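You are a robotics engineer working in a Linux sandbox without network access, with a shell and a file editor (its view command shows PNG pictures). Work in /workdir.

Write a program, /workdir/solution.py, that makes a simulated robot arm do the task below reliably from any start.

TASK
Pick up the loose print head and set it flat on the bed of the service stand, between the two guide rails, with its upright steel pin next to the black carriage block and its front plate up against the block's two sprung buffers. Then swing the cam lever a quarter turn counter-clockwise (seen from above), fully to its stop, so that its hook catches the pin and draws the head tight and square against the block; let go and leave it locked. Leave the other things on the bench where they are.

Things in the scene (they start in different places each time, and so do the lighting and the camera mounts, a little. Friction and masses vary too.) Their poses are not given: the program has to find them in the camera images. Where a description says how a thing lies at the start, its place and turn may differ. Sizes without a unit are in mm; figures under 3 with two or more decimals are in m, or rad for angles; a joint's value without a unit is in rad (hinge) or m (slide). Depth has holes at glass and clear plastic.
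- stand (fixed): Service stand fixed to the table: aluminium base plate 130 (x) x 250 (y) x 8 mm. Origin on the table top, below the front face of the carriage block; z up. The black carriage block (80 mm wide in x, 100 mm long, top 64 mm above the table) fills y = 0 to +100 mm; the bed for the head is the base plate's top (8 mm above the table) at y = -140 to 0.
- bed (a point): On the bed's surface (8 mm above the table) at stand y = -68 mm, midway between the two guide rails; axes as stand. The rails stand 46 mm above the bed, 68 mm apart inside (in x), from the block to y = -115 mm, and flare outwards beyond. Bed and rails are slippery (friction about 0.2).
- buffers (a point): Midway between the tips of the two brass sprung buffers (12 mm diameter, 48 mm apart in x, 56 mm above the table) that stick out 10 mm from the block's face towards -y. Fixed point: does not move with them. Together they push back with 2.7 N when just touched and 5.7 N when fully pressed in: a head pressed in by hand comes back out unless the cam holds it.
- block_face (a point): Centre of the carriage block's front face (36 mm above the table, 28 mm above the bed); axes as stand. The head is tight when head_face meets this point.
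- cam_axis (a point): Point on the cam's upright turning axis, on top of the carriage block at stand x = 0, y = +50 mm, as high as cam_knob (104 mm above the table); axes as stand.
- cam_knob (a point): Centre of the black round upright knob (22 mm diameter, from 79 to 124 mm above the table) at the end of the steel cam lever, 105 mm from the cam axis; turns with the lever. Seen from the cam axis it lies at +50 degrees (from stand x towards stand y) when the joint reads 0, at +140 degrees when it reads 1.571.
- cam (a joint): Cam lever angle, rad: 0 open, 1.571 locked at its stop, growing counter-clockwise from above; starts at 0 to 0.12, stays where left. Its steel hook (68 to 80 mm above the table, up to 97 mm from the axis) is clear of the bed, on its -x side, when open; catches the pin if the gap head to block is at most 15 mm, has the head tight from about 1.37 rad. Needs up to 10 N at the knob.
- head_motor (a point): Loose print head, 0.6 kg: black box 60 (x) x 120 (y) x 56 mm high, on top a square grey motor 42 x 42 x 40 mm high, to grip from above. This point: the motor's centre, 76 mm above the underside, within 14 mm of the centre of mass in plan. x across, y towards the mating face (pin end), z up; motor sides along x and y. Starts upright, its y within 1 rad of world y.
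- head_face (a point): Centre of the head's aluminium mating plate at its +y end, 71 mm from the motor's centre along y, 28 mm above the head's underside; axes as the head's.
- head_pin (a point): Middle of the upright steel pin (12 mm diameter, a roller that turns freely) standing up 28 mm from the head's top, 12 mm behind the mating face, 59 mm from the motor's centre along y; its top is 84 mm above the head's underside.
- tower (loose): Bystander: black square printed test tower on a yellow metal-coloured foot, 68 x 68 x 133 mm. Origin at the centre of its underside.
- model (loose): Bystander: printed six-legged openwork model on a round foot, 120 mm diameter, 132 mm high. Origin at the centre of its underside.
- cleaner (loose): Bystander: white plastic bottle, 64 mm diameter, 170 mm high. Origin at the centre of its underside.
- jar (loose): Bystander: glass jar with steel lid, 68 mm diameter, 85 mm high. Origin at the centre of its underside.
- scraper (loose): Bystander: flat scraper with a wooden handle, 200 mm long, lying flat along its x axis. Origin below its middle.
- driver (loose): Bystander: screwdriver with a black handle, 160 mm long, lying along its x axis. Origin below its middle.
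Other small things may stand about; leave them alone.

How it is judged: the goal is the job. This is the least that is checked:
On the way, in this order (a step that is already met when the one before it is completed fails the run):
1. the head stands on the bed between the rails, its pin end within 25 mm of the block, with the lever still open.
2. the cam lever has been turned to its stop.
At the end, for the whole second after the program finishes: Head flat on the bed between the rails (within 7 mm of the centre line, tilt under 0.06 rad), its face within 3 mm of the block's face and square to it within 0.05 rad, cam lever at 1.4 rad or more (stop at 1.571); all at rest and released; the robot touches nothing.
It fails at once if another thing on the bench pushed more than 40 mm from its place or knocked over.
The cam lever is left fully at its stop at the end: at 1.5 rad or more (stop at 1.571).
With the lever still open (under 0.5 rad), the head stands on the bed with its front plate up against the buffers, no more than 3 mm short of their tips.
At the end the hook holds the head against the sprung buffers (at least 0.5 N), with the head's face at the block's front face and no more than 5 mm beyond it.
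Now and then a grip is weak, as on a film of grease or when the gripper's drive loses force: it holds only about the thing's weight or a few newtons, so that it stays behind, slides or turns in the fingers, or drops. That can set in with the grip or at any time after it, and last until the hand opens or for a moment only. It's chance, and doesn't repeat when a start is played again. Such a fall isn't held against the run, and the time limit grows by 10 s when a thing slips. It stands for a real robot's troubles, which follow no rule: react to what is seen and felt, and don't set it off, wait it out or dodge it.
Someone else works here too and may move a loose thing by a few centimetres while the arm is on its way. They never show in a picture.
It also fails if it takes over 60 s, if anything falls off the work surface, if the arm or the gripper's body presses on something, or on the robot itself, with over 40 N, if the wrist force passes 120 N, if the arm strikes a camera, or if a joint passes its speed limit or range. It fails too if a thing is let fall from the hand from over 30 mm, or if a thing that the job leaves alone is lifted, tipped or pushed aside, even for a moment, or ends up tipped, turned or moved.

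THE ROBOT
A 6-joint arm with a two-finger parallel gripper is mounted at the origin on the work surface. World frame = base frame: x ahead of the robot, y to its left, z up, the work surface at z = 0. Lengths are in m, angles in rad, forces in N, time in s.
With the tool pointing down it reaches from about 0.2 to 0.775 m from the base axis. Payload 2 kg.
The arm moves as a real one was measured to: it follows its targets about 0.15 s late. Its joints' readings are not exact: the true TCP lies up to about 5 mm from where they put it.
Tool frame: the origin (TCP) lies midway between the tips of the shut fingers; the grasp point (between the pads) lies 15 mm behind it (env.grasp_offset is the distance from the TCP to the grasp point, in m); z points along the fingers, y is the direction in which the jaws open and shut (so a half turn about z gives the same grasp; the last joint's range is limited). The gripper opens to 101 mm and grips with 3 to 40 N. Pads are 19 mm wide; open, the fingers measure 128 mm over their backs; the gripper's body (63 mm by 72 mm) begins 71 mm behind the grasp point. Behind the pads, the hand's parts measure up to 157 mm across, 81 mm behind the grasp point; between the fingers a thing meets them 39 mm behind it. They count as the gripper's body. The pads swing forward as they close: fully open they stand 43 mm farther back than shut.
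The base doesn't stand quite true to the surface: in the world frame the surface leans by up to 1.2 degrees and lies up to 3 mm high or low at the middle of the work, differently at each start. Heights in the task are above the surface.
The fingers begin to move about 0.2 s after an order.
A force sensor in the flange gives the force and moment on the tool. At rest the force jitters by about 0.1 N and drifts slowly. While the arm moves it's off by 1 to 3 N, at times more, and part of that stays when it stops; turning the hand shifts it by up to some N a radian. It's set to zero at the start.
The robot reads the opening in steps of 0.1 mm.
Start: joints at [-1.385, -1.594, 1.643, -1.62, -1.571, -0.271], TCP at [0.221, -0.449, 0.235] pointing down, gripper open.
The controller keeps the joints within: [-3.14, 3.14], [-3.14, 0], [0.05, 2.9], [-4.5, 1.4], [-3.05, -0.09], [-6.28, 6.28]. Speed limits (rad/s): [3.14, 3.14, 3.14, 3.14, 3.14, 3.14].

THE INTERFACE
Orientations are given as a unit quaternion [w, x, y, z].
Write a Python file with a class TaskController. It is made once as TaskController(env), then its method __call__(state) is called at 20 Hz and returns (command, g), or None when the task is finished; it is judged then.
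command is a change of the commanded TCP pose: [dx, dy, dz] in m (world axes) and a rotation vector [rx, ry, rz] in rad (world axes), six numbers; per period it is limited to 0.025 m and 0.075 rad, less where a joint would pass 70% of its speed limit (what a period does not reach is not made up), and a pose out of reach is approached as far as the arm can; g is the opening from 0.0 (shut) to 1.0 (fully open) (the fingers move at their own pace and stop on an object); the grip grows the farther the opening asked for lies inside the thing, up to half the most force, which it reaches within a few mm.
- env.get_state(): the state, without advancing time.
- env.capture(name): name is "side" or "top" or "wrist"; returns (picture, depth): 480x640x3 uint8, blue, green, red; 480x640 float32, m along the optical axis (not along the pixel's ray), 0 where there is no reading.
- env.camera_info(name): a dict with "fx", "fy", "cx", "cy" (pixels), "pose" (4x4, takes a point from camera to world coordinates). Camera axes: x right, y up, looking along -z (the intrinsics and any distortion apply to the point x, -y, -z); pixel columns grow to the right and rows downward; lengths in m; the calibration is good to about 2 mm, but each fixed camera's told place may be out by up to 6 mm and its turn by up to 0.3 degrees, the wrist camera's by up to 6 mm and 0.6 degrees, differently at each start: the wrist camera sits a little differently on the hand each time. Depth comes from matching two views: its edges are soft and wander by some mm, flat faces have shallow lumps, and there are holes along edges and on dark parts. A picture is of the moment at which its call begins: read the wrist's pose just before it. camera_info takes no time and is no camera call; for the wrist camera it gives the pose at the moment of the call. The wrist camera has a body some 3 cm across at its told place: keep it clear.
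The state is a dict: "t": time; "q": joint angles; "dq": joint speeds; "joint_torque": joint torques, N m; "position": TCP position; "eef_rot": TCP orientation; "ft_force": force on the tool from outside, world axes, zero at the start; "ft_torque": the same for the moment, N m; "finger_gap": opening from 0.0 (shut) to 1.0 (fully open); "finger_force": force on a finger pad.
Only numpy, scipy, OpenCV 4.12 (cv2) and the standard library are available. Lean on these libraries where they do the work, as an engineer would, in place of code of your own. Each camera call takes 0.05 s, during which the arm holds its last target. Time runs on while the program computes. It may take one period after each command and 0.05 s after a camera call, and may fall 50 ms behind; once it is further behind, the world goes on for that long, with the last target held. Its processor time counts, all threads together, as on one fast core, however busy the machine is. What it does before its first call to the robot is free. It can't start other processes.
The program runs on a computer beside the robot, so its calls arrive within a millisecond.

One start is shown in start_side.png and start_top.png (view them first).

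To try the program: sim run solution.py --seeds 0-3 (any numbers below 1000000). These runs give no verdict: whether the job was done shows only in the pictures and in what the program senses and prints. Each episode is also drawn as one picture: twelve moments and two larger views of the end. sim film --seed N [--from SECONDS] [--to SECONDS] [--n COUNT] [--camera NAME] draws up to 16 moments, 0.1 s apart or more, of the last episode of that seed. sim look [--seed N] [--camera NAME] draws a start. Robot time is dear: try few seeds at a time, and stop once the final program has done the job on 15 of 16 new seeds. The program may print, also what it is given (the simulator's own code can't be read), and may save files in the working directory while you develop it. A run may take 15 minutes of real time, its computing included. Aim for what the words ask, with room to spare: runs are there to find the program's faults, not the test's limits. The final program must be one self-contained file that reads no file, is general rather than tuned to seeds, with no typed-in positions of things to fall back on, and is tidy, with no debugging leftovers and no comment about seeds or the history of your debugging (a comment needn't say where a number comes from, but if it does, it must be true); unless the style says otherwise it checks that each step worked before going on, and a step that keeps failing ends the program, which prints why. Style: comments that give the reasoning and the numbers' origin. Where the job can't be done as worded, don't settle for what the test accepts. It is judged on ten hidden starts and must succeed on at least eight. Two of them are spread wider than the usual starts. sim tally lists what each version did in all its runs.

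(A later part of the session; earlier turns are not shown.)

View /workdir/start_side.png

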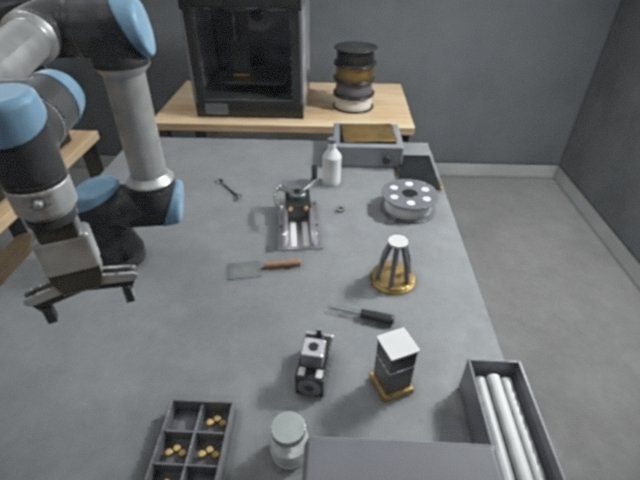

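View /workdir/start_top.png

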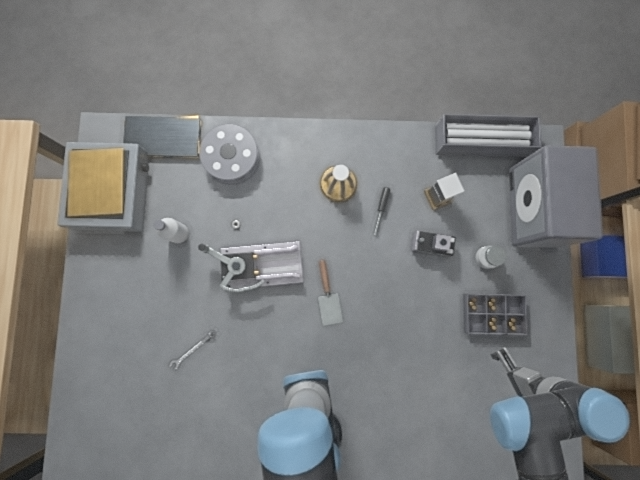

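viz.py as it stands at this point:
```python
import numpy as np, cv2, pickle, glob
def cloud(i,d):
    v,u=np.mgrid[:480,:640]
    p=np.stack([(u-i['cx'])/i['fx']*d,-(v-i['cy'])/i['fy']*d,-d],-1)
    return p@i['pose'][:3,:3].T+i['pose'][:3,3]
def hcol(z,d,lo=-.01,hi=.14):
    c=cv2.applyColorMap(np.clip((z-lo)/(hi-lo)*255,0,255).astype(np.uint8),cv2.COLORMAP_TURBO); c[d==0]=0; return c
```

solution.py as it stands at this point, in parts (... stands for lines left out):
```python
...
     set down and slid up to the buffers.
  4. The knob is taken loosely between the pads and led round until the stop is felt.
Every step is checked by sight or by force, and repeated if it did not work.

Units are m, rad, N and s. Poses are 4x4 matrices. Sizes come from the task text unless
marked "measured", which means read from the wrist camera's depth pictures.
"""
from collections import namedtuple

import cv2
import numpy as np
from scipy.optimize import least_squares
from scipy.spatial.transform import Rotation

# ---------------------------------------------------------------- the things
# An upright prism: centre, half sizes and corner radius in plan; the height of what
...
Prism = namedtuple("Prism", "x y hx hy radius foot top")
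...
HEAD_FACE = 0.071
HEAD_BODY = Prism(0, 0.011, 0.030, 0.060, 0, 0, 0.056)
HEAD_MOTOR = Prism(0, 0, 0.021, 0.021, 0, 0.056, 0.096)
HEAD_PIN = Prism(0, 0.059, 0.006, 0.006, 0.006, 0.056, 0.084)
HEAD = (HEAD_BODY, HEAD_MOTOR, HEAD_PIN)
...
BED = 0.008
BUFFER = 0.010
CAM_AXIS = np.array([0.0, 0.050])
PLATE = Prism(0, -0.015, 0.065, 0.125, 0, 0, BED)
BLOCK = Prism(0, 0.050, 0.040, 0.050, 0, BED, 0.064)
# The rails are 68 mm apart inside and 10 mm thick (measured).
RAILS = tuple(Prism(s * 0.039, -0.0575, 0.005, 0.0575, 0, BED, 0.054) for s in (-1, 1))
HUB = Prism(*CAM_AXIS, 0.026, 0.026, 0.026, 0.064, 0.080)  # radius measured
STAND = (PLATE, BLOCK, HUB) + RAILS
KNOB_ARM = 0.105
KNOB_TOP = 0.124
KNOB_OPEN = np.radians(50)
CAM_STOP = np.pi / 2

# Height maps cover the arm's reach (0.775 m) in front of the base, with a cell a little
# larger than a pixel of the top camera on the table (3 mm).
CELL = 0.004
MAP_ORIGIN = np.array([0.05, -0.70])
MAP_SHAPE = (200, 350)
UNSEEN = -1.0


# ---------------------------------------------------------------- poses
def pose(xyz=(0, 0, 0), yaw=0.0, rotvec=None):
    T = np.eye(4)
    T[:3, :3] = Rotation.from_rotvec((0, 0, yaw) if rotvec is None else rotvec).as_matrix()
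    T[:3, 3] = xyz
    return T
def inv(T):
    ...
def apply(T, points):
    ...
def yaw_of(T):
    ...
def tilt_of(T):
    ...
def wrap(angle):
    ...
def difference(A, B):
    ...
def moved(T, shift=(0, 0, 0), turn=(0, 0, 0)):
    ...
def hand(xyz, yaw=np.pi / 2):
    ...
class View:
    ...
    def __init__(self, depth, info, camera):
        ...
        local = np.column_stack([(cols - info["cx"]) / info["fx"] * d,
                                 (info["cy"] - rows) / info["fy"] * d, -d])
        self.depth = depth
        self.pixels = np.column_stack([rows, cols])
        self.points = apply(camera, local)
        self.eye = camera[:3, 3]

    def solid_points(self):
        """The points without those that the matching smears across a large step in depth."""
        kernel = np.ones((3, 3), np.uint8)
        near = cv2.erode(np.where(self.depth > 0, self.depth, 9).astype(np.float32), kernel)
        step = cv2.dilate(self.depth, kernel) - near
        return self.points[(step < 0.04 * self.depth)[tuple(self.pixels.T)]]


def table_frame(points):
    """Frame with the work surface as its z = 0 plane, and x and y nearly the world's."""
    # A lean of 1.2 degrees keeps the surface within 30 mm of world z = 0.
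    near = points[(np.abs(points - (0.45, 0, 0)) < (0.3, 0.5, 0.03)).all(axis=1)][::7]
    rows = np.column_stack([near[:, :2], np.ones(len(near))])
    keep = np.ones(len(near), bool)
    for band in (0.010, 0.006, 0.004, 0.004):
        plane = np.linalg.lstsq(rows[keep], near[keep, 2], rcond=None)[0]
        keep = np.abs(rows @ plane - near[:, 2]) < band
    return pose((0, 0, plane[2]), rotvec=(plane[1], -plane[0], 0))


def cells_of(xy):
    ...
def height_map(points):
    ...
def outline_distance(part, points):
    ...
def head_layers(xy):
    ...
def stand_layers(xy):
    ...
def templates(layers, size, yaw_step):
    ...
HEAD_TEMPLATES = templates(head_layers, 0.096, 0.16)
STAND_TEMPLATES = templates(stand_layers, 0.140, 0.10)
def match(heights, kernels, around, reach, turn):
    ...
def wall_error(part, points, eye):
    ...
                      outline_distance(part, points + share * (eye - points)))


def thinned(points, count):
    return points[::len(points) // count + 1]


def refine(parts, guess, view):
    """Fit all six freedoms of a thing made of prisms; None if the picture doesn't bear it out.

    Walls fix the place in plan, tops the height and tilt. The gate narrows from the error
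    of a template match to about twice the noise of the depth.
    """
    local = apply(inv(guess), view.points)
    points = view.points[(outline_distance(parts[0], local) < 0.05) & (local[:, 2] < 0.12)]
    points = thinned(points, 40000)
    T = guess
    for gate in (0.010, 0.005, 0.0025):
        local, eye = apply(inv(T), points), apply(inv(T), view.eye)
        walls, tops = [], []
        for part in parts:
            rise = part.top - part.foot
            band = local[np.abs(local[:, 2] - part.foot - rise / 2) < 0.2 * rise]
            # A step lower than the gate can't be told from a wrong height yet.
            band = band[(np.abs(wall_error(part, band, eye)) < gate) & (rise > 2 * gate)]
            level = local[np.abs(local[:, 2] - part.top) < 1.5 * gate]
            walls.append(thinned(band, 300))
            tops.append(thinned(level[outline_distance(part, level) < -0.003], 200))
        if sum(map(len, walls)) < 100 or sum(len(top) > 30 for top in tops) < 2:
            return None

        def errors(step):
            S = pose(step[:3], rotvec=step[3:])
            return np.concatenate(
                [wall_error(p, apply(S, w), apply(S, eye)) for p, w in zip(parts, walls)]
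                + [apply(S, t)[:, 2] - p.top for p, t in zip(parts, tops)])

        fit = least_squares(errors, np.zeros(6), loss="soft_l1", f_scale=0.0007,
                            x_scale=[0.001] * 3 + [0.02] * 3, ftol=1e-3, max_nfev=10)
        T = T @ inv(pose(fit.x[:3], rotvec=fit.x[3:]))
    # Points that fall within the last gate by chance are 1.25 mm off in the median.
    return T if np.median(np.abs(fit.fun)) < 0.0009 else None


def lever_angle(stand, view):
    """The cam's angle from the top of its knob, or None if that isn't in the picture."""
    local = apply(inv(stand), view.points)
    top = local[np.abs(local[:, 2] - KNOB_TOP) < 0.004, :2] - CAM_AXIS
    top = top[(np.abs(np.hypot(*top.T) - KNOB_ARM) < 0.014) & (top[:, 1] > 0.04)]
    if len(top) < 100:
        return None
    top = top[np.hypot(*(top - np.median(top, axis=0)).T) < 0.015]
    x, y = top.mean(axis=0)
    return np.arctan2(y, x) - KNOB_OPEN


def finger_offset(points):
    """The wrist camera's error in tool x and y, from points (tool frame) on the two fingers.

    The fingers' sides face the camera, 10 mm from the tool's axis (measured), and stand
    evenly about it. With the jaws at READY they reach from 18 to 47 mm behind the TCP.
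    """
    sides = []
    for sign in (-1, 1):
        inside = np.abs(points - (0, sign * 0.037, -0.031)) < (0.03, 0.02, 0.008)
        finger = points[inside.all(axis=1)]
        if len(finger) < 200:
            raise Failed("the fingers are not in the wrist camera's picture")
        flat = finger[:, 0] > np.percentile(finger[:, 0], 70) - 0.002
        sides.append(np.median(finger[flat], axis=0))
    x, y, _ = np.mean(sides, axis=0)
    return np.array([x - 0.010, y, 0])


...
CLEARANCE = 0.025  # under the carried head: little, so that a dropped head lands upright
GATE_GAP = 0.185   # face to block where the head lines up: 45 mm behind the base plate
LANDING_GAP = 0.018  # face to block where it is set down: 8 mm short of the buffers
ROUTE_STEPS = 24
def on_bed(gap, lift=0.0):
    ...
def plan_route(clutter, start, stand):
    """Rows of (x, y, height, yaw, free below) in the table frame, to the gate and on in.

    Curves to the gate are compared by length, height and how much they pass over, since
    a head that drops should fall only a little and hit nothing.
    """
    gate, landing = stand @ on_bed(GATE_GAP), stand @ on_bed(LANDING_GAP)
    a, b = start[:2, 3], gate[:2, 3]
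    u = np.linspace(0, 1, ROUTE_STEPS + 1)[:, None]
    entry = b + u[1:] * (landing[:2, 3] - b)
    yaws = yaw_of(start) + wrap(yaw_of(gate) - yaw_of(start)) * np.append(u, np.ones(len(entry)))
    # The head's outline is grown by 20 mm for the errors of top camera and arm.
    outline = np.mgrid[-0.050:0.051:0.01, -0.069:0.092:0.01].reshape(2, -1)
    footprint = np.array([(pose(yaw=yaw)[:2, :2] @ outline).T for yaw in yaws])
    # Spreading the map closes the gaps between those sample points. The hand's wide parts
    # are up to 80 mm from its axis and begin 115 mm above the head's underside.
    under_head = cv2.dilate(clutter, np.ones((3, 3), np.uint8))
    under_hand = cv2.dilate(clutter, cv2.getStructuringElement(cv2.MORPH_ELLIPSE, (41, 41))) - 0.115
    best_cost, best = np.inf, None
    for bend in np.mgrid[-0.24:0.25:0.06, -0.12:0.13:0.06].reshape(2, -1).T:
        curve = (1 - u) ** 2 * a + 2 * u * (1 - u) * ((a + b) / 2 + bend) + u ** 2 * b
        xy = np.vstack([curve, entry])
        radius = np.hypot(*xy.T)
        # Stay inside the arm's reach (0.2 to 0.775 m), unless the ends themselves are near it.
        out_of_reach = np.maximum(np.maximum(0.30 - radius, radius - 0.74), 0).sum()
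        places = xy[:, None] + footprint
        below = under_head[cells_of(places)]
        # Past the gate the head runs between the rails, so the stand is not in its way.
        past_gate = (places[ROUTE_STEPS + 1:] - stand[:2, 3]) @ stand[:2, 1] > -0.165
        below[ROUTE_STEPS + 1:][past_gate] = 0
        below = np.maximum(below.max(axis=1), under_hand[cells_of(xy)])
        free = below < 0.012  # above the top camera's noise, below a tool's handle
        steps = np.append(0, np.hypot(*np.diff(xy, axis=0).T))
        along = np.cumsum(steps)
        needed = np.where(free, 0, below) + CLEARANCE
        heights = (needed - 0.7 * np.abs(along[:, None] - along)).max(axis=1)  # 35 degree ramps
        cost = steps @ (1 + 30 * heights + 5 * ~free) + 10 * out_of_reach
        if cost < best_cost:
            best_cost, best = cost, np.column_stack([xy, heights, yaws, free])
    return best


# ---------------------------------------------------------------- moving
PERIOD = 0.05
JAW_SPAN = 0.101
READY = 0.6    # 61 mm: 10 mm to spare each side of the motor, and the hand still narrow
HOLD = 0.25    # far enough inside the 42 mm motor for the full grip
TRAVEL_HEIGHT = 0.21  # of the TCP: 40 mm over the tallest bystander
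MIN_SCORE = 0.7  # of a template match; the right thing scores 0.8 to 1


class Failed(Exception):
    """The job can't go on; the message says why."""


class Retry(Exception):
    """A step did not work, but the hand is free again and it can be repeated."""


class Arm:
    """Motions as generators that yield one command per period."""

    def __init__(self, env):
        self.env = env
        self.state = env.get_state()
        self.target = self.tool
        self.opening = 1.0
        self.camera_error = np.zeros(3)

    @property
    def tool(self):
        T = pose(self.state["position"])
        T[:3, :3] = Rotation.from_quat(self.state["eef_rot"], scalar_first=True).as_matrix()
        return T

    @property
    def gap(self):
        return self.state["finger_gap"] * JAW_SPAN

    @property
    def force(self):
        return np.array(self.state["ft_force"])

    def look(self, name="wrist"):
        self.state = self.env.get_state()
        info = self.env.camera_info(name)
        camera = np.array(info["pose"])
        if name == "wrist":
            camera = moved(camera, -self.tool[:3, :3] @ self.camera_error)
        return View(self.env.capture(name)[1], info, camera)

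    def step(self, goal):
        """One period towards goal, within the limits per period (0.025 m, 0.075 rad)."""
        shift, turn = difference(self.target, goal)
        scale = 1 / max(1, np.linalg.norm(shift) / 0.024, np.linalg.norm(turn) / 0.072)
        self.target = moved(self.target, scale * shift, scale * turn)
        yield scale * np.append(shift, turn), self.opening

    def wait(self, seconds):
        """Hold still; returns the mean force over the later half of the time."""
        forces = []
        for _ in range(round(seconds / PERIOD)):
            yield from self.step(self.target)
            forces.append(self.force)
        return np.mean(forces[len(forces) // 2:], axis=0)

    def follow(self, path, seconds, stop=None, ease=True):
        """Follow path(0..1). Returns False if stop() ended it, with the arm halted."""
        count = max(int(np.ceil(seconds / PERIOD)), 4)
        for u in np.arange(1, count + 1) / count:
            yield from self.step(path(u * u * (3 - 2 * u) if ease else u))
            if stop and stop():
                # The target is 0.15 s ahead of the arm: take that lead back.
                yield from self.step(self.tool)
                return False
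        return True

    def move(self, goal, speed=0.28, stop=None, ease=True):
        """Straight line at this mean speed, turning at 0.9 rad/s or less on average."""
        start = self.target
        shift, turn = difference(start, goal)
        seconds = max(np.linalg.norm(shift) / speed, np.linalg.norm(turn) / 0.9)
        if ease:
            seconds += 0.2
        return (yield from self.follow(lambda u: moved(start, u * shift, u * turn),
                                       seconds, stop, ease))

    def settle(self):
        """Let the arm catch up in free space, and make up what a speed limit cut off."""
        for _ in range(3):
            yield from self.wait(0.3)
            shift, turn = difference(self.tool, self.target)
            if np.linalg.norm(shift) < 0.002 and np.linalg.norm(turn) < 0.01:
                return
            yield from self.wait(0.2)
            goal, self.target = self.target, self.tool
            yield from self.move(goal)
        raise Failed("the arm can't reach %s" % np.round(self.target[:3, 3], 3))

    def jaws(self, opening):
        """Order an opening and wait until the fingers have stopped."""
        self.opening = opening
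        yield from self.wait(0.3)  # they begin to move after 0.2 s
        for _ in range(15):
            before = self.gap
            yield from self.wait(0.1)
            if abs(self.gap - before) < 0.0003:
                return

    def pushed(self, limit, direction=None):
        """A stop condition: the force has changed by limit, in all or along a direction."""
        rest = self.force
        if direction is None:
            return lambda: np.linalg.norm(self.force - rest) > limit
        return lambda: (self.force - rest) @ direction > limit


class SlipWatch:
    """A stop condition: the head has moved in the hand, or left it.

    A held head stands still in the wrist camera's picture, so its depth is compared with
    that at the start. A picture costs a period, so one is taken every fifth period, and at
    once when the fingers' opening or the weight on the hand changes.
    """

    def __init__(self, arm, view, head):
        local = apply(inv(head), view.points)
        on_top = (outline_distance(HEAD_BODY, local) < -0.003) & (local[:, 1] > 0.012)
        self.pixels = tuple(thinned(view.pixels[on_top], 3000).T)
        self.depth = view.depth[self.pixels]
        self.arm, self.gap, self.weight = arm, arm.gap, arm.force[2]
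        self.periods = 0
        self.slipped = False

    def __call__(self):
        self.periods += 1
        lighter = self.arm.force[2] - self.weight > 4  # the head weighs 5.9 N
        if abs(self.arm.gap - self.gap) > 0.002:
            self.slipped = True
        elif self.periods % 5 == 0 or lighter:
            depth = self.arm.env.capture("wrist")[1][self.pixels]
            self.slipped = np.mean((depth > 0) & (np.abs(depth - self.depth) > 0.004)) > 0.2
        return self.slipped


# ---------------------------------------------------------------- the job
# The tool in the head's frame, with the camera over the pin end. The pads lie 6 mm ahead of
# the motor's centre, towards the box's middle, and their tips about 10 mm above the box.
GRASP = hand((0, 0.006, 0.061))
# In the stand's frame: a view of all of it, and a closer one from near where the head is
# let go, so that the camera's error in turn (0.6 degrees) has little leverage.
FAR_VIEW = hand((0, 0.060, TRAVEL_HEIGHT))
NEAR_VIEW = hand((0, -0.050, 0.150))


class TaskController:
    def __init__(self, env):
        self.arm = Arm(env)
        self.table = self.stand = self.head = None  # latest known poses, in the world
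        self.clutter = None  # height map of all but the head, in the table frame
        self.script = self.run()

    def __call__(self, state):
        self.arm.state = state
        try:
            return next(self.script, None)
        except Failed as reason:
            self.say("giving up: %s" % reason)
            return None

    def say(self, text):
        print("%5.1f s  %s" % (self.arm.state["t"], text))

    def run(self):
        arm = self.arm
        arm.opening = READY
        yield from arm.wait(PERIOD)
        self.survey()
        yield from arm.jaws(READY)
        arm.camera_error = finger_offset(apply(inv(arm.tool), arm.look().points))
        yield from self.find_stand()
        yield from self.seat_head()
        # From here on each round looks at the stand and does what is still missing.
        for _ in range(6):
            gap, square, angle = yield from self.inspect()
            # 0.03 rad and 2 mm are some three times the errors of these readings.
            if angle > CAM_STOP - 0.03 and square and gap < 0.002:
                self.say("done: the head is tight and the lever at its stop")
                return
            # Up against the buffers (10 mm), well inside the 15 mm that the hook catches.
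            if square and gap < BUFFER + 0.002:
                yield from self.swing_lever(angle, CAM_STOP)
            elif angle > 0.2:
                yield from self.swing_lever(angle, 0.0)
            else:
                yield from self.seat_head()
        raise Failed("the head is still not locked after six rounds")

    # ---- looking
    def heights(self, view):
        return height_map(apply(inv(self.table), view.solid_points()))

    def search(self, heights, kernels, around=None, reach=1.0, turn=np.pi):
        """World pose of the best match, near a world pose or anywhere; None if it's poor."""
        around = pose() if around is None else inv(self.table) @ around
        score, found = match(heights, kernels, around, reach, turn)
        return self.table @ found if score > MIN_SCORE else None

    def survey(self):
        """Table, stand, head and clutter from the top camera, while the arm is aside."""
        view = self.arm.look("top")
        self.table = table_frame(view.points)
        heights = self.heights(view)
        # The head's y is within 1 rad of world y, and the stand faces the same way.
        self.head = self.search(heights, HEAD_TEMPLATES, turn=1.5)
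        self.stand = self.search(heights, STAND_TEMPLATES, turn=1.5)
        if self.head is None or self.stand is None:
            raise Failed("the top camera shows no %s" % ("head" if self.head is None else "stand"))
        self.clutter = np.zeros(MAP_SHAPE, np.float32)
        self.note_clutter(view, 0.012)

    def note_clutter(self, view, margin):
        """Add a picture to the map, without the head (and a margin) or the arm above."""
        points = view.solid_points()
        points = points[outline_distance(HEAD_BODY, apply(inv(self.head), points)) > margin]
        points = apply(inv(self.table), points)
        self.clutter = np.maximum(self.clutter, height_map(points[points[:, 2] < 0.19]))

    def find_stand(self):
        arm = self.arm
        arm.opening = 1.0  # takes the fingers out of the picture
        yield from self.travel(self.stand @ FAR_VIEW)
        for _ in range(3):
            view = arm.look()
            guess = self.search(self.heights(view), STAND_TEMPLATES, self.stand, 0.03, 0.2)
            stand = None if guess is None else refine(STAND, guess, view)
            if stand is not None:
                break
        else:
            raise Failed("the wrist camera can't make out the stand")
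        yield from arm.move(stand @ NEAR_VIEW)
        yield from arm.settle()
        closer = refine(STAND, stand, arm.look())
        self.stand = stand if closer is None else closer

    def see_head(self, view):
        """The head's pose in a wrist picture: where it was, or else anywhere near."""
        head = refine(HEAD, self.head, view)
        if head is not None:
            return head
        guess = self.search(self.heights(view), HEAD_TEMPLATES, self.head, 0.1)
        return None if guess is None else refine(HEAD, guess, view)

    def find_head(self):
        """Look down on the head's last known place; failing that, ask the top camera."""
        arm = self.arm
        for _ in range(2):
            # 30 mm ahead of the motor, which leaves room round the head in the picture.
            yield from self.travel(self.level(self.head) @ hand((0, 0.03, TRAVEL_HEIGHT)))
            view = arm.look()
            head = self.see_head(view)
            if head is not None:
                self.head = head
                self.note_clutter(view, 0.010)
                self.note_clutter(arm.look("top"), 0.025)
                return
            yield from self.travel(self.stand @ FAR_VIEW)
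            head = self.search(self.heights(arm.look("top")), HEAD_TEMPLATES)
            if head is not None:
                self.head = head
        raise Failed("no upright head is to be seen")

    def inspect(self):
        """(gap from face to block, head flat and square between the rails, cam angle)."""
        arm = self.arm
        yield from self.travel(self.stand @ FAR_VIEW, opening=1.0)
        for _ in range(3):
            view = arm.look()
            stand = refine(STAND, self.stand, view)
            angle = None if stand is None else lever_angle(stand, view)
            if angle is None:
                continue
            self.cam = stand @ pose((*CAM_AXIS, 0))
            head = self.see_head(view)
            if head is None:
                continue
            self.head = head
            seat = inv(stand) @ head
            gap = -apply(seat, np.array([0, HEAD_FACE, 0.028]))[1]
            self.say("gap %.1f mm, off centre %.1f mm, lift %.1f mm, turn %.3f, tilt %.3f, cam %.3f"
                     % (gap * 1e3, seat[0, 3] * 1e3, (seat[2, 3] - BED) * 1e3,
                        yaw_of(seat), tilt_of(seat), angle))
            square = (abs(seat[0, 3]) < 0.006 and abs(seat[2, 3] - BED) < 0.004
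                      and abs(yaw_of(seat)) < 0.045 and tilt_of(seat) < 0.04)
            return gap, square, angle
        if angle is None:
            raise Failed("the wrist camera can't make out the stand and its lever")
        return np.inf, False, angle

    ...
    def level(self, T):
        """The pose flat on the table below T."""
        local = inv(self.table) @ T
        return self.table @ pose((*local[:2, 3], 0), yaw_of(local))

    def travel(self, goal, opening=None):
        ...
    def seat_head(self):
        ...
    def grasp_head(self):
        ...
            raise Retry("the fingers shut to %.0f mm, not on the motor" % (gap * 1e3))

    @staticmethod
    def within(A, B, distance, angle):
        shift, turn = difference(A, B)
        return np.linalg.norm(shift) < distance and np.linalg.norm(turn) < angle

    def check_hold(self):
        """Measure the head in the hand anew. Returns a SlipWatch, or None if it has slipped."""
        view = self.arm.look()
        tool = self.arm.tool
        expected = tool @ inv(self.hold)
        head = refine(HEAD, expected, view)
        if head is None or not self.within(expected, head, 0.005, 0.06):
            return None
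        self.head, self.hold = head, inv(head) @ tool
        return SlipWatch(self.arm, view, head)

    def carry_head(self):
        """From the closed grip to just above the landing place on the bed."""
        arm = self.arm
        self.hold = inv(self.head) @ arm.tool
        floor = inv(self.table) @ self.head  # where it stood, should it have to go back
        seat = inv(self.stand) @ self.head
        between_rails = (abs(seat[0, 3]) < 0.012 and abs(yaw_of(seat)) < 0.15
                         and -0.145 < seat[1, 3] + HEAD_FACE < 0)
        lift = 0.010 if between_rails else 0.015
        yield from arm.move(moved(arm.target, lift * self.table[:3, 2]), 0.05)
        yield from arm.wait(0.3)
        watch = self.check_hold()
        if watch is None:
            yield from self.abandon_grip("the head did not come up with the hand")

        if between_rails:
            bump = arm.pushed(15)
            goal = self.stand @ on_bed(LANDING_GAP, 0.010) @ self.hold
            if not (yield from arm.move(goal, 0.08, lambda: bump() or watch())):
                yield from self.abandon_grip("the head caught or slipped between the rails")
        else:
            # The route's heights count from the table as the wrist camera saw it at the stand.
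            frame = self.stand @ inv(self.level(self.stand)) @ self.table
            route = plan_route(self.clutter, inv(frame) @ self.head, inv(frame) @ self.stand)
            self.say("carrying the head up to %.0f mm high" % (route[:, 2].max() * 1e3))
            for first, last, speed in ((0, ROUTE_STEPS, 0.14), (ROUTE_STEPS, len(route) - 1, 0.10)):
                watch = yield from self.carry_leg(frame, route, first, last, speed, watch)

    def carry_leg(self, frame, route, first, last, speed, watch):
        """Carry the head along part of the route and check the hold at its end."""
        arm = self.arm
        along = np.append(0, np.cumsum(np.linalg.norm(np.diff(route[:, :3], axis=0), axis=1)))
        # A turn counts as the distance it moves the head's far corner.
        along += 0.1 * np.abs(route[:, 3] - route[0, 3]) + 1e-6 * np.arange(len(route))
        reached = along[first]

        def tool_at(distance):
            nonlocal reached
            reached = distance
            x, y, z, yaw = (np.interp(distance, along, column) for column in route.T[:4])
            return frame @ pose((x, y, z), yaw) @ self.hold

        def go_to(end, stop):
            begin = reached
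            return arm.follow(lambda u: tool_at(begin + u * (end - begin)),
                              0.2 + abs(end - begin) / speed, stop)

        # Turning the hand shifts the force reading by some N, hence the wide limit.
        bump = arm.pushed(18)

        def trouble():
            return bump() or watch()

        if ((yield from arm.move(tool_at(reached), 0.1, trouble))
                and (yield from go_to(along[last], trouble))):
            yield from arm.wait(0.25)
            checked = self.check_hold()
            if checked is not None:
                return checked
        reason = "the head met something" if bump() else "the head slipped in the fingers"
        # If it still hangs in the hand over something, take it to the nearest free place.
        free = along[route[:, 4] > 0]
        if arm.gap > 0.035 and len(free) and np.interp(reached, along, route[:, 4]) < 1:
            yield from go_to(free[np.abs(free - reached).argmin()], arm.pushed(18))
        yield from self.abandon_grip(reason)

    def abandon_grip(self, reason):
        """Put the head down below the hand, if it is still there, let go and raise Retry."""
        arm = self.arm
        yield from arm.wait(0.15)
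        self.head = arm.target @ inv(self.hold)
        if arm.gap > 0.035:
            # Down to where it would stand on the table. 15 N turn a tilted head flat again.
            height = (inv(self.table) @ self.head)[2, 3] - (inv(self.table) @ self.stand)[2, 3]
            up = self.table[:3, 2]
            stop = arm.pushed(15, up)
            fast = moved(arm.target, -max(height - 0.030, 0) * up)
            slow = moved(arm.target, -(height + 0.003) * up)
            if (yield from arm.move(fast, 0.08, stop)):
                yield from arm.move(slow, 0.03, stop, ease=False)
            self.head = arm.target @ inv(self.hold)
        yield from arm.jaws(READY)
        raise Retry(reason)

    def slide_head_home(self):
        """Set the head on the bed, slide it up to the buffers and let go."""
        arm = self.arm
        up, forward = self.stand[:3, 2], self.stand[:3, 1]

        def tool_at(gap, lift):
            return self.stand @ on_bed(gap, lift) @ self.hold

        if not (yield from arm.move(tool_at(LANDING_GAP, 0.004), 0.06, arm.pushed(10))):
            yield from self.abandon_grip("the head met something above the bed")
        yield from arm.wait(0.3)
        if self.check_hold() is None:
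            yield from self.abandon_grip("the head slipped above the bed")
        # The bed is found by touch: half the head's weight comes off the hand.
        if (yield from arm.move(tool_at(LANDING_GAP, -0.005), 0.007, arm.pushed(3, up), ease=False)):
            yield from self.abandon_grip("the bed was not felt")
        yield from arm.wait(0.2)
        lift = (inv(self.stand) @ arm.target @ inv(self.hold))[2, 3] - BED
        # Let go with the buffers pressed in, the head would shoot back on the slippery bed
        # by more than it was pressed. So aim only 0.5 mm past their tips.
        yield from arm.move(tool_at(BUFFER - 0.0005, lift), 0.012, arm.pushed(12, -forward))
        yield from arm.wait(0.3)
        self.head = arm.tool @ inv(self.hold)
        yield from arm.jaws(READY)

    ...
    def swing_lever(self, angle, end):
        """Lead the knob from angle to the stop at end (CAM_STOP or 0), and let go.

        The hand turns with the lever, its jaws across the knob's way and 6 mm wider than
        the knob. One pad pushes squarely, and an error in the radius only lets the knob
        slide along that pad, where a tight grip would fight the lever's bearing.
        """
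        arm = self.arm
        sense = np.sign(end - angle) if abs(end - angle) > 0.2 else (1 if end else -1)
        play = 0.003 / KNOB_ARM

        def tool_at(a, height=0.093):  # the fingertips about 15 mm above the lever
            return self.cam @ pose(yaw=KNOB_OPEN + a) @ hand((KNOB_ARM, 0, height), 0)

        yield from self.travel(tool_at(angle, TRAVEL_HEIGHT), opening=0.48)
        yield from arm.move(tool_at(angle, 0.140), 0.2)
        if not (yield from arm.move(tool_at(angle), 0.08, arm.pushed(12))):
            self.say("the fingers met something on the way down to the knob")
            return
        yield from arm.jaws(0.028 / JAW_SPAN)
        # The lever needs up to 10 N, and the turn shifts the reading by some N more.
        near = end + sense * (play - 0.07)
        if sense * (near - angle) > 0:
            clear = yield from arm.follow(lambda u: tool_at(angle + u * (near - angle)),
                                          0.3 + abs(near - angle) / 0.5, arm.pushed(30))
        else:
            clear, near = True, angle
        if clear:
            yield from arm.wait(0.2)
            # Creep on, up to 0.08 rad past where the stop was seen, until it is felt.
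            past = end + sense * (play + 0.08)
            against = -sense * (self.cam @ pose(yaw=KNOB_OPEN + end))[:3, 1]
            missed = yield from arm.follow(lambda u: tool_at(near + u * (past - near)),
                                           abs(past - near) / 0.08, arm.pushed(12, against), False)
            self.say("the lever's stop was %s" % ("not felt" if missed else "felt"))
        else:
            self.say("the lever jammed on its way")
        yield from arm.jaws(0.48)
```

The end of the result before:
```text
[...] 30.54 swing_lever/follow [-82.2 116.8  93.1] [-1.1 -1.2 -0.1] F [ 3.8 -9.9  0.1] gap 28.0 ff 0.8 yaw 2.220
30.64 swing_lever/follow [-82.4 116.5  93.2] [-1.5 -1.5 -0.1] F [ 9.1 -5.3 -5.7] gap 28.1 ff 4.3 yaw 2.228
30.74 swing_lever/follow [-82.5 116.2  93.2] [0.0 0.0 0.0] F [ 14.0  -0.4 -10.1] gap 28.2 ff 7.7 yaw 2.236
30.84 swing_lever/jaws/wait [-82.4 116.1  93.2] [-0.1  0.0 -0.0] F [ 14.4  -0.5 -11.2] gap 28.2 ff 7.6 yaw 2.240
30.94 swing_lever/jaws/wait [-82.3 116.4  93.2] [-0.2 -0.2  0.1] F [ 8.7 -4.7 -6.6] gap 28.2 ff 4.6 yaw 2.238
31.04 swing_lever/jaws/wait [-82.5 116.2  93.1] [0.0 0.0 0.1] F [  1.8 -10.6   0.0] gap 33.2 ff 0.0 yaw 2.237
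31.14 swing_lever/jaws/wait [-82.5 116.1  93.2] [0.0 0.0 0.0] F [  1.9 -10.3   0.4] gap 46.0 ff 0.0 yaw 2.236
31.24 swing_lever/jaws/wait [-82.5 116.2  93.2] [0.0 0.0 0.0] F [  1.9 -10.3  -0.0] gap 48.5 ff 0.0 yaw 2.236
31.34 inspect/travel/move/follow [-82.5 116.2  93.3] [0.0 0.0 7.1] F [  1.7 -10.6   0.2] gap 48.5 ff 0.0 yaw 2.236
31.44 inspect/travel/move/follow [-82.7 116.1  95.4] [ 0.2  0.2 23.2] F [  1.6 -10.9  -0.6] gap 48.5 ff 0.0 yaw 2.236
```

```bash
cd /workdir; cat > an.py <<'E'
import sys,pickle
from solution import *
from viz import hcol
np.set_printoptions(precision=4,suppress=True)
L,P,tb,S,cl=pickle.load(open('data/r_%s.pkl'%sys.argv[1],'rb'))
cv2.imwrite('m.png',cv2.resize(hcol(cl,np.ones_like(cl),0,.1)[::-1,::-1],None,fx=4,fy=4,interpolation=0))
for t,n,d,i,tool,ce in P:
    if n!='wrist':continue
    v=View(d,i,moved(i['pose'],-tool[:3,:3]@ce))
    g=tool@inv(GRASP)
    if (inv(tb)@tool)[2,3]<.14:
        h=refine(HEAD,g,v)
        if h is not None:
            r=inv(g)@h;print('%.1f'%t,'inhand',(r[:3,3]*1e3).round(1),Rotation.from_matrix(r[:3,:3]).as_rotvec())
    elif t>3:
        s=refine(STAND,S,v)
        if s is not None:
            r=inv(S)@s;print('%.1f'%t,'stand',(r[:3,3]*1e3).round(1),Rotation.from_matrix(r[:3,:3]).as_rotvec(),lever_angle(s,v))
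            h=refine(HEAD,s@on_bed(.005),v)
            if h is not None:
                r=inv(s@on_bed(0))@h;print('      head',(r[:3,3]*1e3).round(1),Rotation.from_matrix(r[:3,:3]).as_rotvec())
E
python3 an.py 2238765
```

View /workdir/m.png

```text
4.6 stand [-0.3  1.   0.2] [ 0.0005 -0.0024  0.0019] 0.10392535123093471
5.7 stand [-0.  -0.  -0.1] [ 0.     -0.0007  0.0005] None
10.1 inhand [ 0.3  0.1 -0.2] [-0.0021  0.0025  0.002 ]
11.4 inhand [-1.3  0.3 -0.3] [-0.0017  0.0089 -0.0004]
15.2 inhand [-1.   0.  -0.3] [-0.0038  0.0049  0.0004]
18.0 inhand [-0.6  0.2 -0.3] [-0.0015  0.0073  0.0037]
18.8 inhand [ 1.9  0.2 -0.3] [-0.0021 -0.0081 -0.0003]
23.2 stand [-0.4  1.   0.2] [-0.0003 -0.      0.0036] 0.1057870873117982
      head [ -2.7 -10.    0.2] [-0.0002 -0.0041 -0.0047]
33.5 stand [-0.4  0.7  0.1] [-0.0002 -0.0006  0.0025] 1.5533044597111898
      head [-0.6 -0.2  0.4] [-0.0036  0.0183 -0.0135]
```

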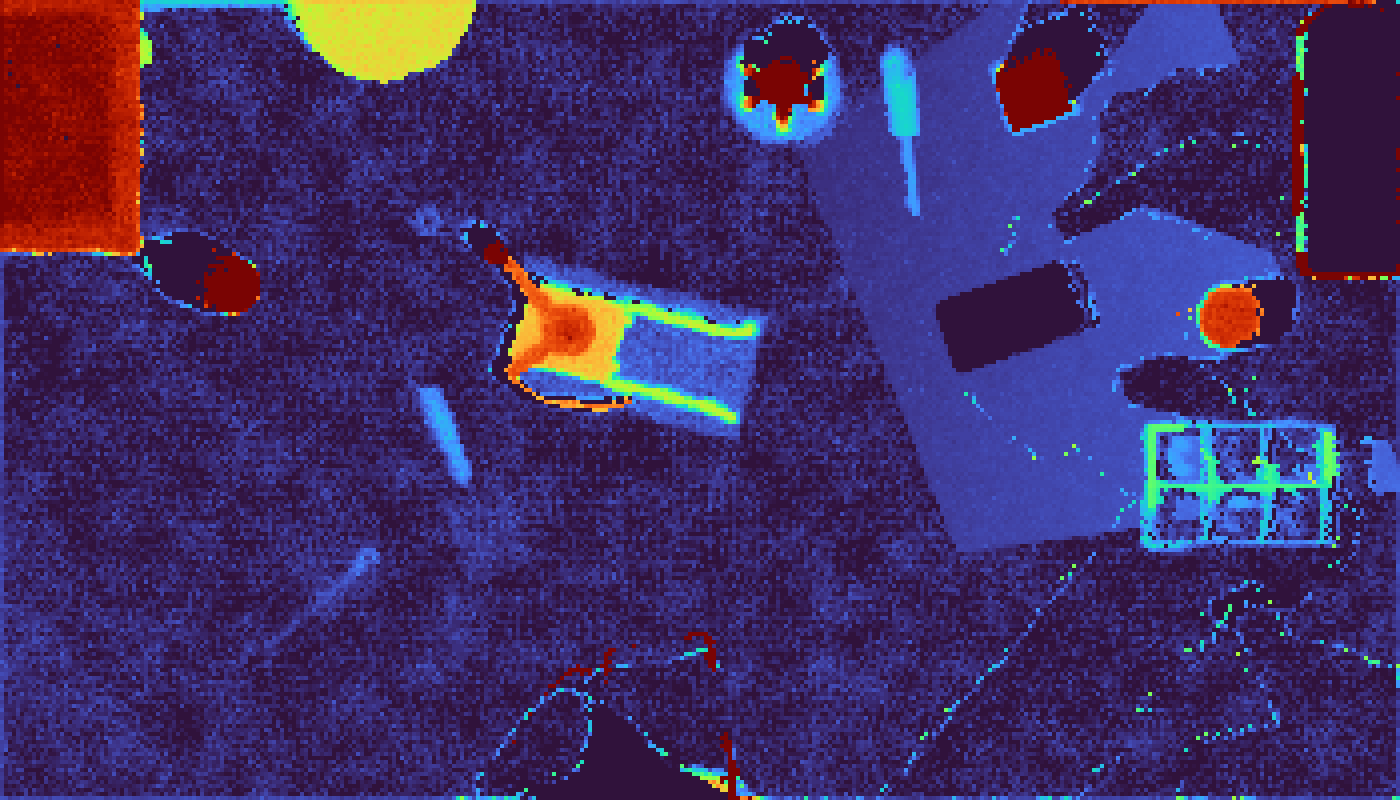

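```bash
cd /workdir; cat > ed.py <<'E'
s=open('solution.py').read()
def rep(a,b,n=1):
    global s
    assert s.count(a)>=1,a
    assert n is None or s.count(a)==n,(a,s.count(a))
    s=s.replace(a,b)
def between(a,b,new):
    global s
    i=s.index(a);j=s.index(b,i);s=s[:i]+new+s[j:]
def save(): open('solution.py','w').write(s);open('dev.py','w').write(s+open('dbg.py').read())
E
cat > e1.py <<'E'
from ed import *
rep("from collections import namedtuple\n","from collections import namedtuple\nfrom functools import cached_property\n")
between("    def solid_points","def table_frame",'''    @cached_property
    def table(self):
        """The work surface as this picture has it, which takes out the camera's error in height."""
        return table_frame(self.points)

    @cached_property
    def solid(self):
        """The points without those that the matching smears across a step in depth."""
        filled = np.where(self.depth > 0, self.depth, np.inf).astype(np.float32)

        def step(size):
            kernel = np.ones((size, size), np.uint8)
            return cv2.dilate(self.depth, kernel) - cv2.erode(filled, kernel)

        # Round the arm, which stands higher than anything on the bench, the smear is wider.
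        smooth = (step(3) < 0.04 * self.depth) & (step(9) < 0.19)
        return self.points[smooth[tuple(self.pixels.T)]]

    def search(self, kernels, around=None, reach=1.0, turn=np.pi):
        """World pose of a template's best match, near a pose or anywhere; None if it's poor."""
        heights = height_map(apply(inv(self.table), self.solid))
        around = pose() if around is None else inv(self.table) @ around
        score, found = match(heights, kernels, around, reach, turn)
        return self.table @ found if score > MIN_SCORE else None


''')
rep("MIN_SCORE = 0.7  # of a template match; the right thing scores 0.8 to 1\n","")
rep("UNSEEN = -1.0\n","UNSEEN = -1.0\nMIN_SCORE = 0.7  # of a template match; the right thing scores 0.8 to 1 (measured)\n")
rep("(np.abs(points - (0.45, 0, 0)) < (0.3, 0.5, 0.03))","(np.abs(points - (0.48, 0, 0)) < (0.33, 0.55, 0.03))")
between("    def heights(self, view)","    def survey","")
rep("""        self.table = table_frame(view.points)
        heights = self.heights(view)
""","        self.table = view.table\n")
rep("self.search(heights, ","view.search(",2)
rep("self.search(self.heights(view), ","view.search(",2)
rep('self.search(self.heights(arm.look("top")), ','arm.look("top").search(')
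rep("points = view.solid_points()","points = view.solid")
rep("points = apply(inv(self.table), points)","points = apply(inv(view.table), points)")
rep("""        self.stand = stand if closer is None else closer
""","""        self.stand = stand if closer is None else closer
        # The top camera has the table's lean best, the wrist camera its height for the arm.
        self.table = self.table @ pose((0, 0, (inv(self.table) @ self.stand)[2, 3]))
""")
between("            # The route's heights count","            self.say(\"carrying","            route = plan_route(self.clutter, inv(self.table) @ self.head,\n                               inv(self.table) @ self.stand)\n")
rep("self.carry_leg(frame, route","self.carry_leg(route");rep("self, frame, route","self, route");rep("return frame @ pose","return self.table @ pose")
rep(" - (inv(self.table) @ self.stand)[2, 3]\n            up","\n            up")
rep("        floor = inv(self.table) @ self.head  # where it stood, should it have to go back\n","")
# fits
rep("def refine(parts, guess, view):","def refine(parts, guess, view, keep=True):")
rep("    of a template match to about twice the noise of the depth.\n","    of a template match to about twice the noise of the depth. keep masks the points to use.\n")
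rep("view.points[(outline_distance(parts[0], local) < 0.05) & (local[:, 2] < 0.12)]","view.points[(outline_distance(parts[0], local) < 0.05) & (local[:, 2] < 0.12) & keep]")
rep("< -0.003], 200))","< -0.003], 500))")
between("def lever_angle","def finger_offset",'''def refine_head(guess, stand, view):
    """refine() for the head, without the rails' walls, which stand only 4 mm from its own."""
    local = apply(inv(stand), view.points)
    rails = ((np.abs(local[:, 0]) > 0.0315) & (outline_distance(PLATE, local) < 0)
             & (local[:, 2] < RAILS[0].top + 0.004))
    return refine(HEAD, guess, view, ~rails)


def lever_angle(stand, view):
    """The cam's angle from its knob, or None if that isn't in the picture."""
    cam = stand @ pose((*CAM_AXIS, 0))
    local, eye = apply(inv(cam), view.points), apply(inv(cam), view.eye)
    local = local[(np.abs(np.hypot(*local.T[:2]) - KNOB.x) < 0.03) & (local[:, 1] > 0.03)]
    top = local[np.abs(local[:, 2] - KNOB.top) < 0.004]
    if len(top) < 100:
        return None
    # The knob's top gives a start; its round wall is not thrown off by holes in the depth.
    x, y, _ = np.median(top, axis=0)
    rough = KNOB._replace(x=x, y=y)
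    wall = local[np.abs(local[:, 2] - 0.104) < 0.010]
    wall = wall[np.abs(wall_error(rough, wall, eye)) < 0.005]
    if len(wall) > 30:
        x, y = least_squares(lambda c: wall_error(KNOB._replace(x=c[0], y=c[1]), wall, eye),
                             (x, y), loss="cauchy", f_scale=0.0007, x_scale=0.001).x
    return np.arctan2(y, x) - KNOB_OPEN


''')
rep("KNOB_ARM = 0.105\nKNOB_TOP = 0.124\n","KNOB = Prism(0.105, 0, 0.011, 0.011, 0.011, 0.079, 0.124)  # from the cam axis, along the lever\n")
rep("KNOB_ARM","KNOB.x",None)
rep("refine(HEAD, self.head, view)","refine_head(self.head, self.stand, view)")
rep("else refine(HEAD, guess, view)","else refine_head(guess, self.stand, view)")
rep("refine(HEAD, expected, view)","refine_head(expected, self.stand, view)")
between("        # Let go with the buffers pressed in","        self.head = arm.tool @ inv(self.hold)",'''        # So are the buffers. The force is taken anew 2.5 mm before their tips, so that it
        # includes the bed's friction; they add 2.7 N at first touch. Stop there: let go
        # with them pressed in, the head would shoot back on the slippery bed.
        if not (yield from arm.move(tool_at(BUFFER + 0.0025, lift), 0.02, arm.pushed(10))):
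            yield from self.abandon_grip("the head caught on the bed")
        rest = yield from arm.wait(0.2)
        if (yield from arm.move(tool_at(BUFFER - 0.004, lift), 0.006,
                                arm.pushed(2, -forward, rest), ease=False)):
            self.say("the buffers were not felt")
            yield from arm.move(tool_at(BUFFER, lift), 0.01)
        yield from arm.wait(0.2)
''')
rep('''    def pushed(self, limit, direction=None):
        """A stop condition: the force has changed by limit, in all or along a direction."""
        rest = self.force
''','''    def pushed(self, limit, direction=None, rest=None):
        """A stop condition: the force has changed by limit, in all or along a direction."""
        rest = self.force if rest is None else rest
''')
rep('''        yield from arm.wait(0.3)
        if self.check_hold() is None:
            yield from self.abandon_grip("the head slipped above the bed")
''','''        rest = yield from arm.wait(0.3)
        if self.check_hold() is None:
            yield from self.abandon_grip("the head slipped above the bed")
''')
rep("0.007, arm.pushed(3, up), ease=False)):","0.007,\n                                arm.pushed(3, up, rest), ease=False)):")
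rep("""        self.head, self.hold = head, inv(head) @ tool
""","""        self.head = head
        # Between the rails the head's sides are hidden, so the earlier reading is the better.
        if not self.between_rails():
            self.hold = inv(head) @ tool
""")
rep("Measure the head in the hand anew. Returns","Look at the head in the hand. Returns")
between("        seat = inv(self.stand) @ self.head\n        between_rails","        lift = 0.010 if","        between_rails = self.between_rails()\n")
rep("    def check_hold(self):",'''    def between_rails(self):
        seat = inv(self.stand) @ self.head
        return (abs(seat[0, 3]) < 0.012 and abs(yaw_of(seat)) < 0.15
                and -0.145 < seat[1, 3] + HEAD_FACE < 0.005)

    def check_hold(self):''')
save()
E
python3 e1.py; sed -i 's/refine(HEAD,g,v)/refine_head(g,S,v)/; s/refine(HEAD,s@on_bed(.005),v)/refine_head(s@on_bed(.005),s,v)/' an.py; python3 an.py 2238765
python3 - <<'E'
import pickle,glob
from solution import *
for f in sorted(glob.glob('data/p_*')):
    D,c,h,t=pickle.load(open(f,'rb'))
    for tag,n,st,i,im,d in D:
        if tag=='cam':
            v=View(d,i,i['pose']);s=refine(STAND,v.search(STAND_TEMPLATES),v);print(lever_angle(s,v))
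E
```

```text
4.6 stand [-0.4  1.   0.2] [ 0.0009 -0.0011  0.0017] 0.09156503680546202
5.7 stand [-0.  -0.  -0.1] [-0.0002 -0.0004  0.0006] None
10.1 inhand [ 0.1  0.1 -0.2] [-0.0015  0.004   0.0003]
11.4 inhand [-1.1  0.2 -0.3] [-0.0021  0.0042 -0.0022]
15.2 inhand [-1.1  0.1 -0.3] [-0.0024  0.0045 -0.0012]
18.0 inhand [-1.   0.3 -0.3] [-0.0017  0.0036 -0.0016]
18.8 inhand [-1.5  0.2 -0.3] [-0.0018  0.0065 -0.0048]
23.2 stand [-0.4  1.   0.2] [ 0.0004 -0.0007  0.0036] 0.09306825864939305
      head [ -2.8 -10.2   0.3] [-0.0032 -0.001  -0.0028]
33.5 stand [-0.5  0.6  0.2] [-0.0007  0.0008  0.0027] 1.57093699927941
      head [ 4.1 -0.4  0.2] [-0.0024 -0.0123 -0.0091]
0.09636291543988362
0.035892517999077445
```

```bash
cd /workdir; cat > e2.py <<'E'
from ed import *
rep("""    return refine(HEAD, guess, view, ~rails)
""","""    head = refine(HEAD, guess, view, ~rails)
    if head is None:
        return None
    # A guess that is out lengthwise can still fit the long sides and the tops. The middle
    # of the motor's top shows that up.
    local = apply(inv(head), view.points)
    top = local[(np.abs(local - (0, 0, HEAD_MOTOR.top)) < (0.045, 0.045, 0.003)).all(axis=1)]
    return head if len(top) > 300 and np.hypot(*np.median(top, axis=0)[:2]) < 0.004 else None
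""")
rep("abs(seat[0, 3]) < 0.006 and","abs(seat[0, 3]) < 0.0065 and")
rep("""        yield from arm.jaws(0.48)
""","""        yield from arm.jaws(0.48)
        self.head = self.stand @ on_bed(0 if end else BUFFER)  # where to look for it first
""")
save()
E
python3 e2.py; cat > t2.py <<'E'
import sys,pickle,time
from solution import *
L,P,tb,S,cl=pickle.load(open('data/r_%s.pkl'%sys.argv[1],'rb'))
rng=np.random.default_rng(0)
H0=None
for t,n,d,i,tool,ce in P[::-1]:
    if n!='wrist' or t<7:continue
    v=View(d,i,moved(i['pose'],-tool[:3,:3]@ce))
    g=S@on_bed(0) if t>30 else S@on_bed(.01) if t>22 else tool@inv(GRASP) if t>10 else H0
    h=refine_head(g,S,v);H0=h
    l=apply(inv(h),v.points);top=l[(np.abs(l-(0,0,.096))<(.045,.045,.003)).all(1)]
    r=[];t0=time.process_time()
    for k in range(30):
        a=rng.uniform(0,6.3);m=rng.uniform(0,.04)
        q=refine_head(h@pose((m*np.cos(a),m*np.sin(a),0),rng.normal()*.1),S,v)
        r.append(-1 if q is None else np.linalg.norm(q[:3,3]-h[:3,3])*1e3+abs(wrap(yaw_of(q)-yaw_of(h)))*50)
    r=np.array(r);t1=time.process_time()
    sc=match(height_map(apply(inv(v.table),v.solid)),HEAD_TEMPLATES,inv(v.table)@h,.1,4);t2=time.process_time()
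    q=refine_head(v.table@sc[1],S,v)
    print('%.1f'%t,np.median(top,0).round(4),'none',(r<0).sum(),'worst',np.sort(r)[-3:].round(1),'dt %.3f'%((t1-t0)/30),'score %.2f'%sc[0],None if q is None else np.linalg.norm(q[:3,3]-h[:3,3]).round(4),'%.2f'%(t2-t1))
E
python3 t2.py 2238765
```

```text
33.5 [-0.      0.003   0.0958] none 21 worst [ 1.8  9.2 11.9] dt 0.375 score 0.76 0.0008 0.65
23.2 [-0.0001  0.003   0.0959] none 20 worst [0.2 0.2 0.2] dt 0.327 score 0.76 0.0007 0.64
Traceback (most recent call last):
ValueError: not enough values to unpack (expected 2, got 0)

During handling of the above exception, another exception occurred:

Traceback (most recent call last):
  File "/workdir/t2.py", line 11, in <module>
    l=apply(inv(h),v.points);top=l[(np.abs(l-(0,0,.096))<(.045,.045,.003)).all(1)]
            ~~~^^^
  File "/workdir/solution.py", line 68, in inv
    return np.linalg.inv(T)
           ~~~~~~~~~~~~~^^^
numpy.linalg.LinAlgError: 0-dimensional array given. Array must be at least two-dimensional
```

```bash
cd /workdir; cat > e3.py <<'E'
from ed import *
rep("""    return head if len(top) > 300 and np.hypot(*np.median(top, axis=0)[:2]) < 0.004 else None
""","""    top = np.unique(np.round(top[:, :2] / 0.002), axis=0) * 0.002  # evenly by area, not by pixel
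    return head if len(top) > 200 and np.hypot(*top.mean(axis=0)) < 0.004 else None
""")
save()
E
python3 e3.py; sed -i 's/;top=l\[\(.*\)\]$/;top=l[\1];top=np.unique(np.round(top[:,:2]\/.002),axis=0)*.002/; s/np.median(top,0).round(4)/len(top),top.mean(0).round(4)/' t2.py; export OPENBLAS_NUM_THREADS=1; python3 t2.py 2238765
```

```text
33.5 459 [-0.0002  0.0008] none 21 worst [ 1.8  9.2 11.9] dt 0.089 score 0.76 0.0008 0.21
23.2 454 [0.0001 0.0009] none 20 worst [0.2 0.2 0.2] dt 0.095 score 0.76 0.0007 0.21
18.8 522 [-0.0009  0.0013] none 14 worst [0.9 1.5 4.2] dt 0.122 score 0.68 None 0.25
18.0 512 [-0.0009  0.0016] none 22 worst [0.3 0.4 1.5] dt 0.098 score 0.45 None 0.20
15.2 530 [-0.0009  0.0014] none 15 worst [1.4 2.8 3.6] dt 0.100 score 0.35 None 0.24
11.4 530 [-0.0007  0.0013] none 19 worst [0.3 0.5 0.8] dt 0.117 score 0.76 0.0001 0.23
10.1 543 [-0.0008  0.0008] none 11 worst [0.2 0.3 0.5] dt 0.105 score 0.79 0.0 0.15
8.9 472 [0.0003 0.0002] none 16 worst [0.3 0.3 0.3] dt 0.073 score 0.79 0.0001 0.17
7.8 445 [-0.      0.0003] none 13 worst [0.3 0.3 0.3] dt 0.064 score 0.84 0.0001 0.23
```

```bash
cd /workdir; python3 - <<'E'
from ed import *
rep("MIN_SCORE = 0.7  # of a template match; the right thing scores 0.8 to 1 (measured)","MIN_SCORE = 0.6  # of a template match; the right thing scores 0.7 to 1 (measured)")
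save()
E
sim run dev.py --seeds 1-4
```

```text
seed 1: ran (36.42 s, 1.72 s of it while the program computed)
  peaks (forces smoothed over 0.04 s; joint_speed as a share of its limit): {'wrist_N': 20.29, 'joint_speed': 0.37}
  printed:
     12.4 s  carrying the head up to 39 mm high
     24.3 s  gap 9.9 mm, off centre -0.4 mm, lift 0.2 mm, turn -0.002, tilt 0.004, cam 0.040
     32.2 s  the lever's stop was felt
     34.9 s  gap 0.3 mm, off centre 3.4 mm, lift -0.1 mm, turn -0.008, tilt 0.003, cam 1.573
     34.9 s  done: the head is tight and the lever at its stop
    log 2241019 camerr [-0.00238683 -0.00312351  0.        ]
seed 2: ran (36.18 s, 1.18 s of it while the program computed)
  peaks (forces smoothed over 0.04 s; joint_speed as a share of its limit): {'wrist_N': 16.94, 'joint_speed': 0.39}; upsets: ['head was moved 19 mm at 8.3 s']
  printed:
     12.2 s  carrying the head up to 48 mm high
     24.1 s  gap 9.5 mm, off centre 0.4 mm, lift 0.1 mm, turn -0.004, tilt 0.004, cam 0.058
     32.0 s  the lever's stop was felt
     34.7 s  gap -0.3 mm, off centre 3.7 mm, lift -0.1 mm, turn -0.002, tilt 0.005, cam 1.563
     34.7 s  done: the head is tight and the lever at its stop
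    log 2241018 camerr [-0.0044133   0.00191069  0.        ]
seed 3: stopped at 60.00 s: out of time (60.0 s, 2.95 s of it while the program computed)
  peaks (forces smoothed over 0.04 s; joint_speed as a share of its limit): {'wrist_N': 7.64, 'joint_speed': 0.21}; upsets: ['head was moved 25 mm at 2.3 s']
  printed:
     12.4 s  carrying the head up to 80 mm high
     24.2 s  the buffers were not felt
     27.2 s  gap 15.6 mm, off centre -0.6 mm, lift 0.4 mm, turn 0.002, tilt 0.005, cam 0.104
     35.9 s  the buffers were not felt
     39.0 s  gap 15.9 mm, off centre -0.7 mm, lift 0.3 mm, turn 0.010, tilt 0.003, cam 0.099
     47.7 s  the buffers were not felt
     50.8 s  gap 16.0 mm, off centre -0.7 mm, lift 0.3 mm, turn 0.013, tilt 0.003, cam 0.101
     59.6 s  the buffers were not felt
seed 4: stopped at 60.00 s: out of time (60.0 s, 3.17 s of it while the program computed)
  peaks (forces smoothed over 0.04 s; joint_speed as a share of its limit): {'wrist_N': 7.39, 'joint_speed': 0.41}
  printed:
     11.8 s  carrying the head up to 44 mm high
     21.4 s  the buffers were not felt
     24.5 s  gap 15.0 mm, off centre -0.2 mm, lift 0.4 mm, turn 0.000, tilt 0.005, cam 0.072
     33.2 s  the buffers were not felt
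     36.2 s  gap 15.2 mm, off centre -0.3 mm, lift 0.4 mm, turn 0.005, tilt 0.004, cam 0.072
     45.0 s  the buffers were not felt
     48.1 s  gap 15.1 mm, off centre -0.5 mm, lift 0.2 mm, turn 0.008, tilt 0.002, cam 0.071
     57.0 s  the buffers were not felt
seed 1 drawn, picture: /workdir/pics/film_8_1.png
seed 2 drawn, picture: /workdir/pics/film_8_2.png
seed 3 drawn, picture: /workdir/pics/film_8_3.png
seed 4 drawn, picture: /workdir/pics/film_8_4.png
4 run
```

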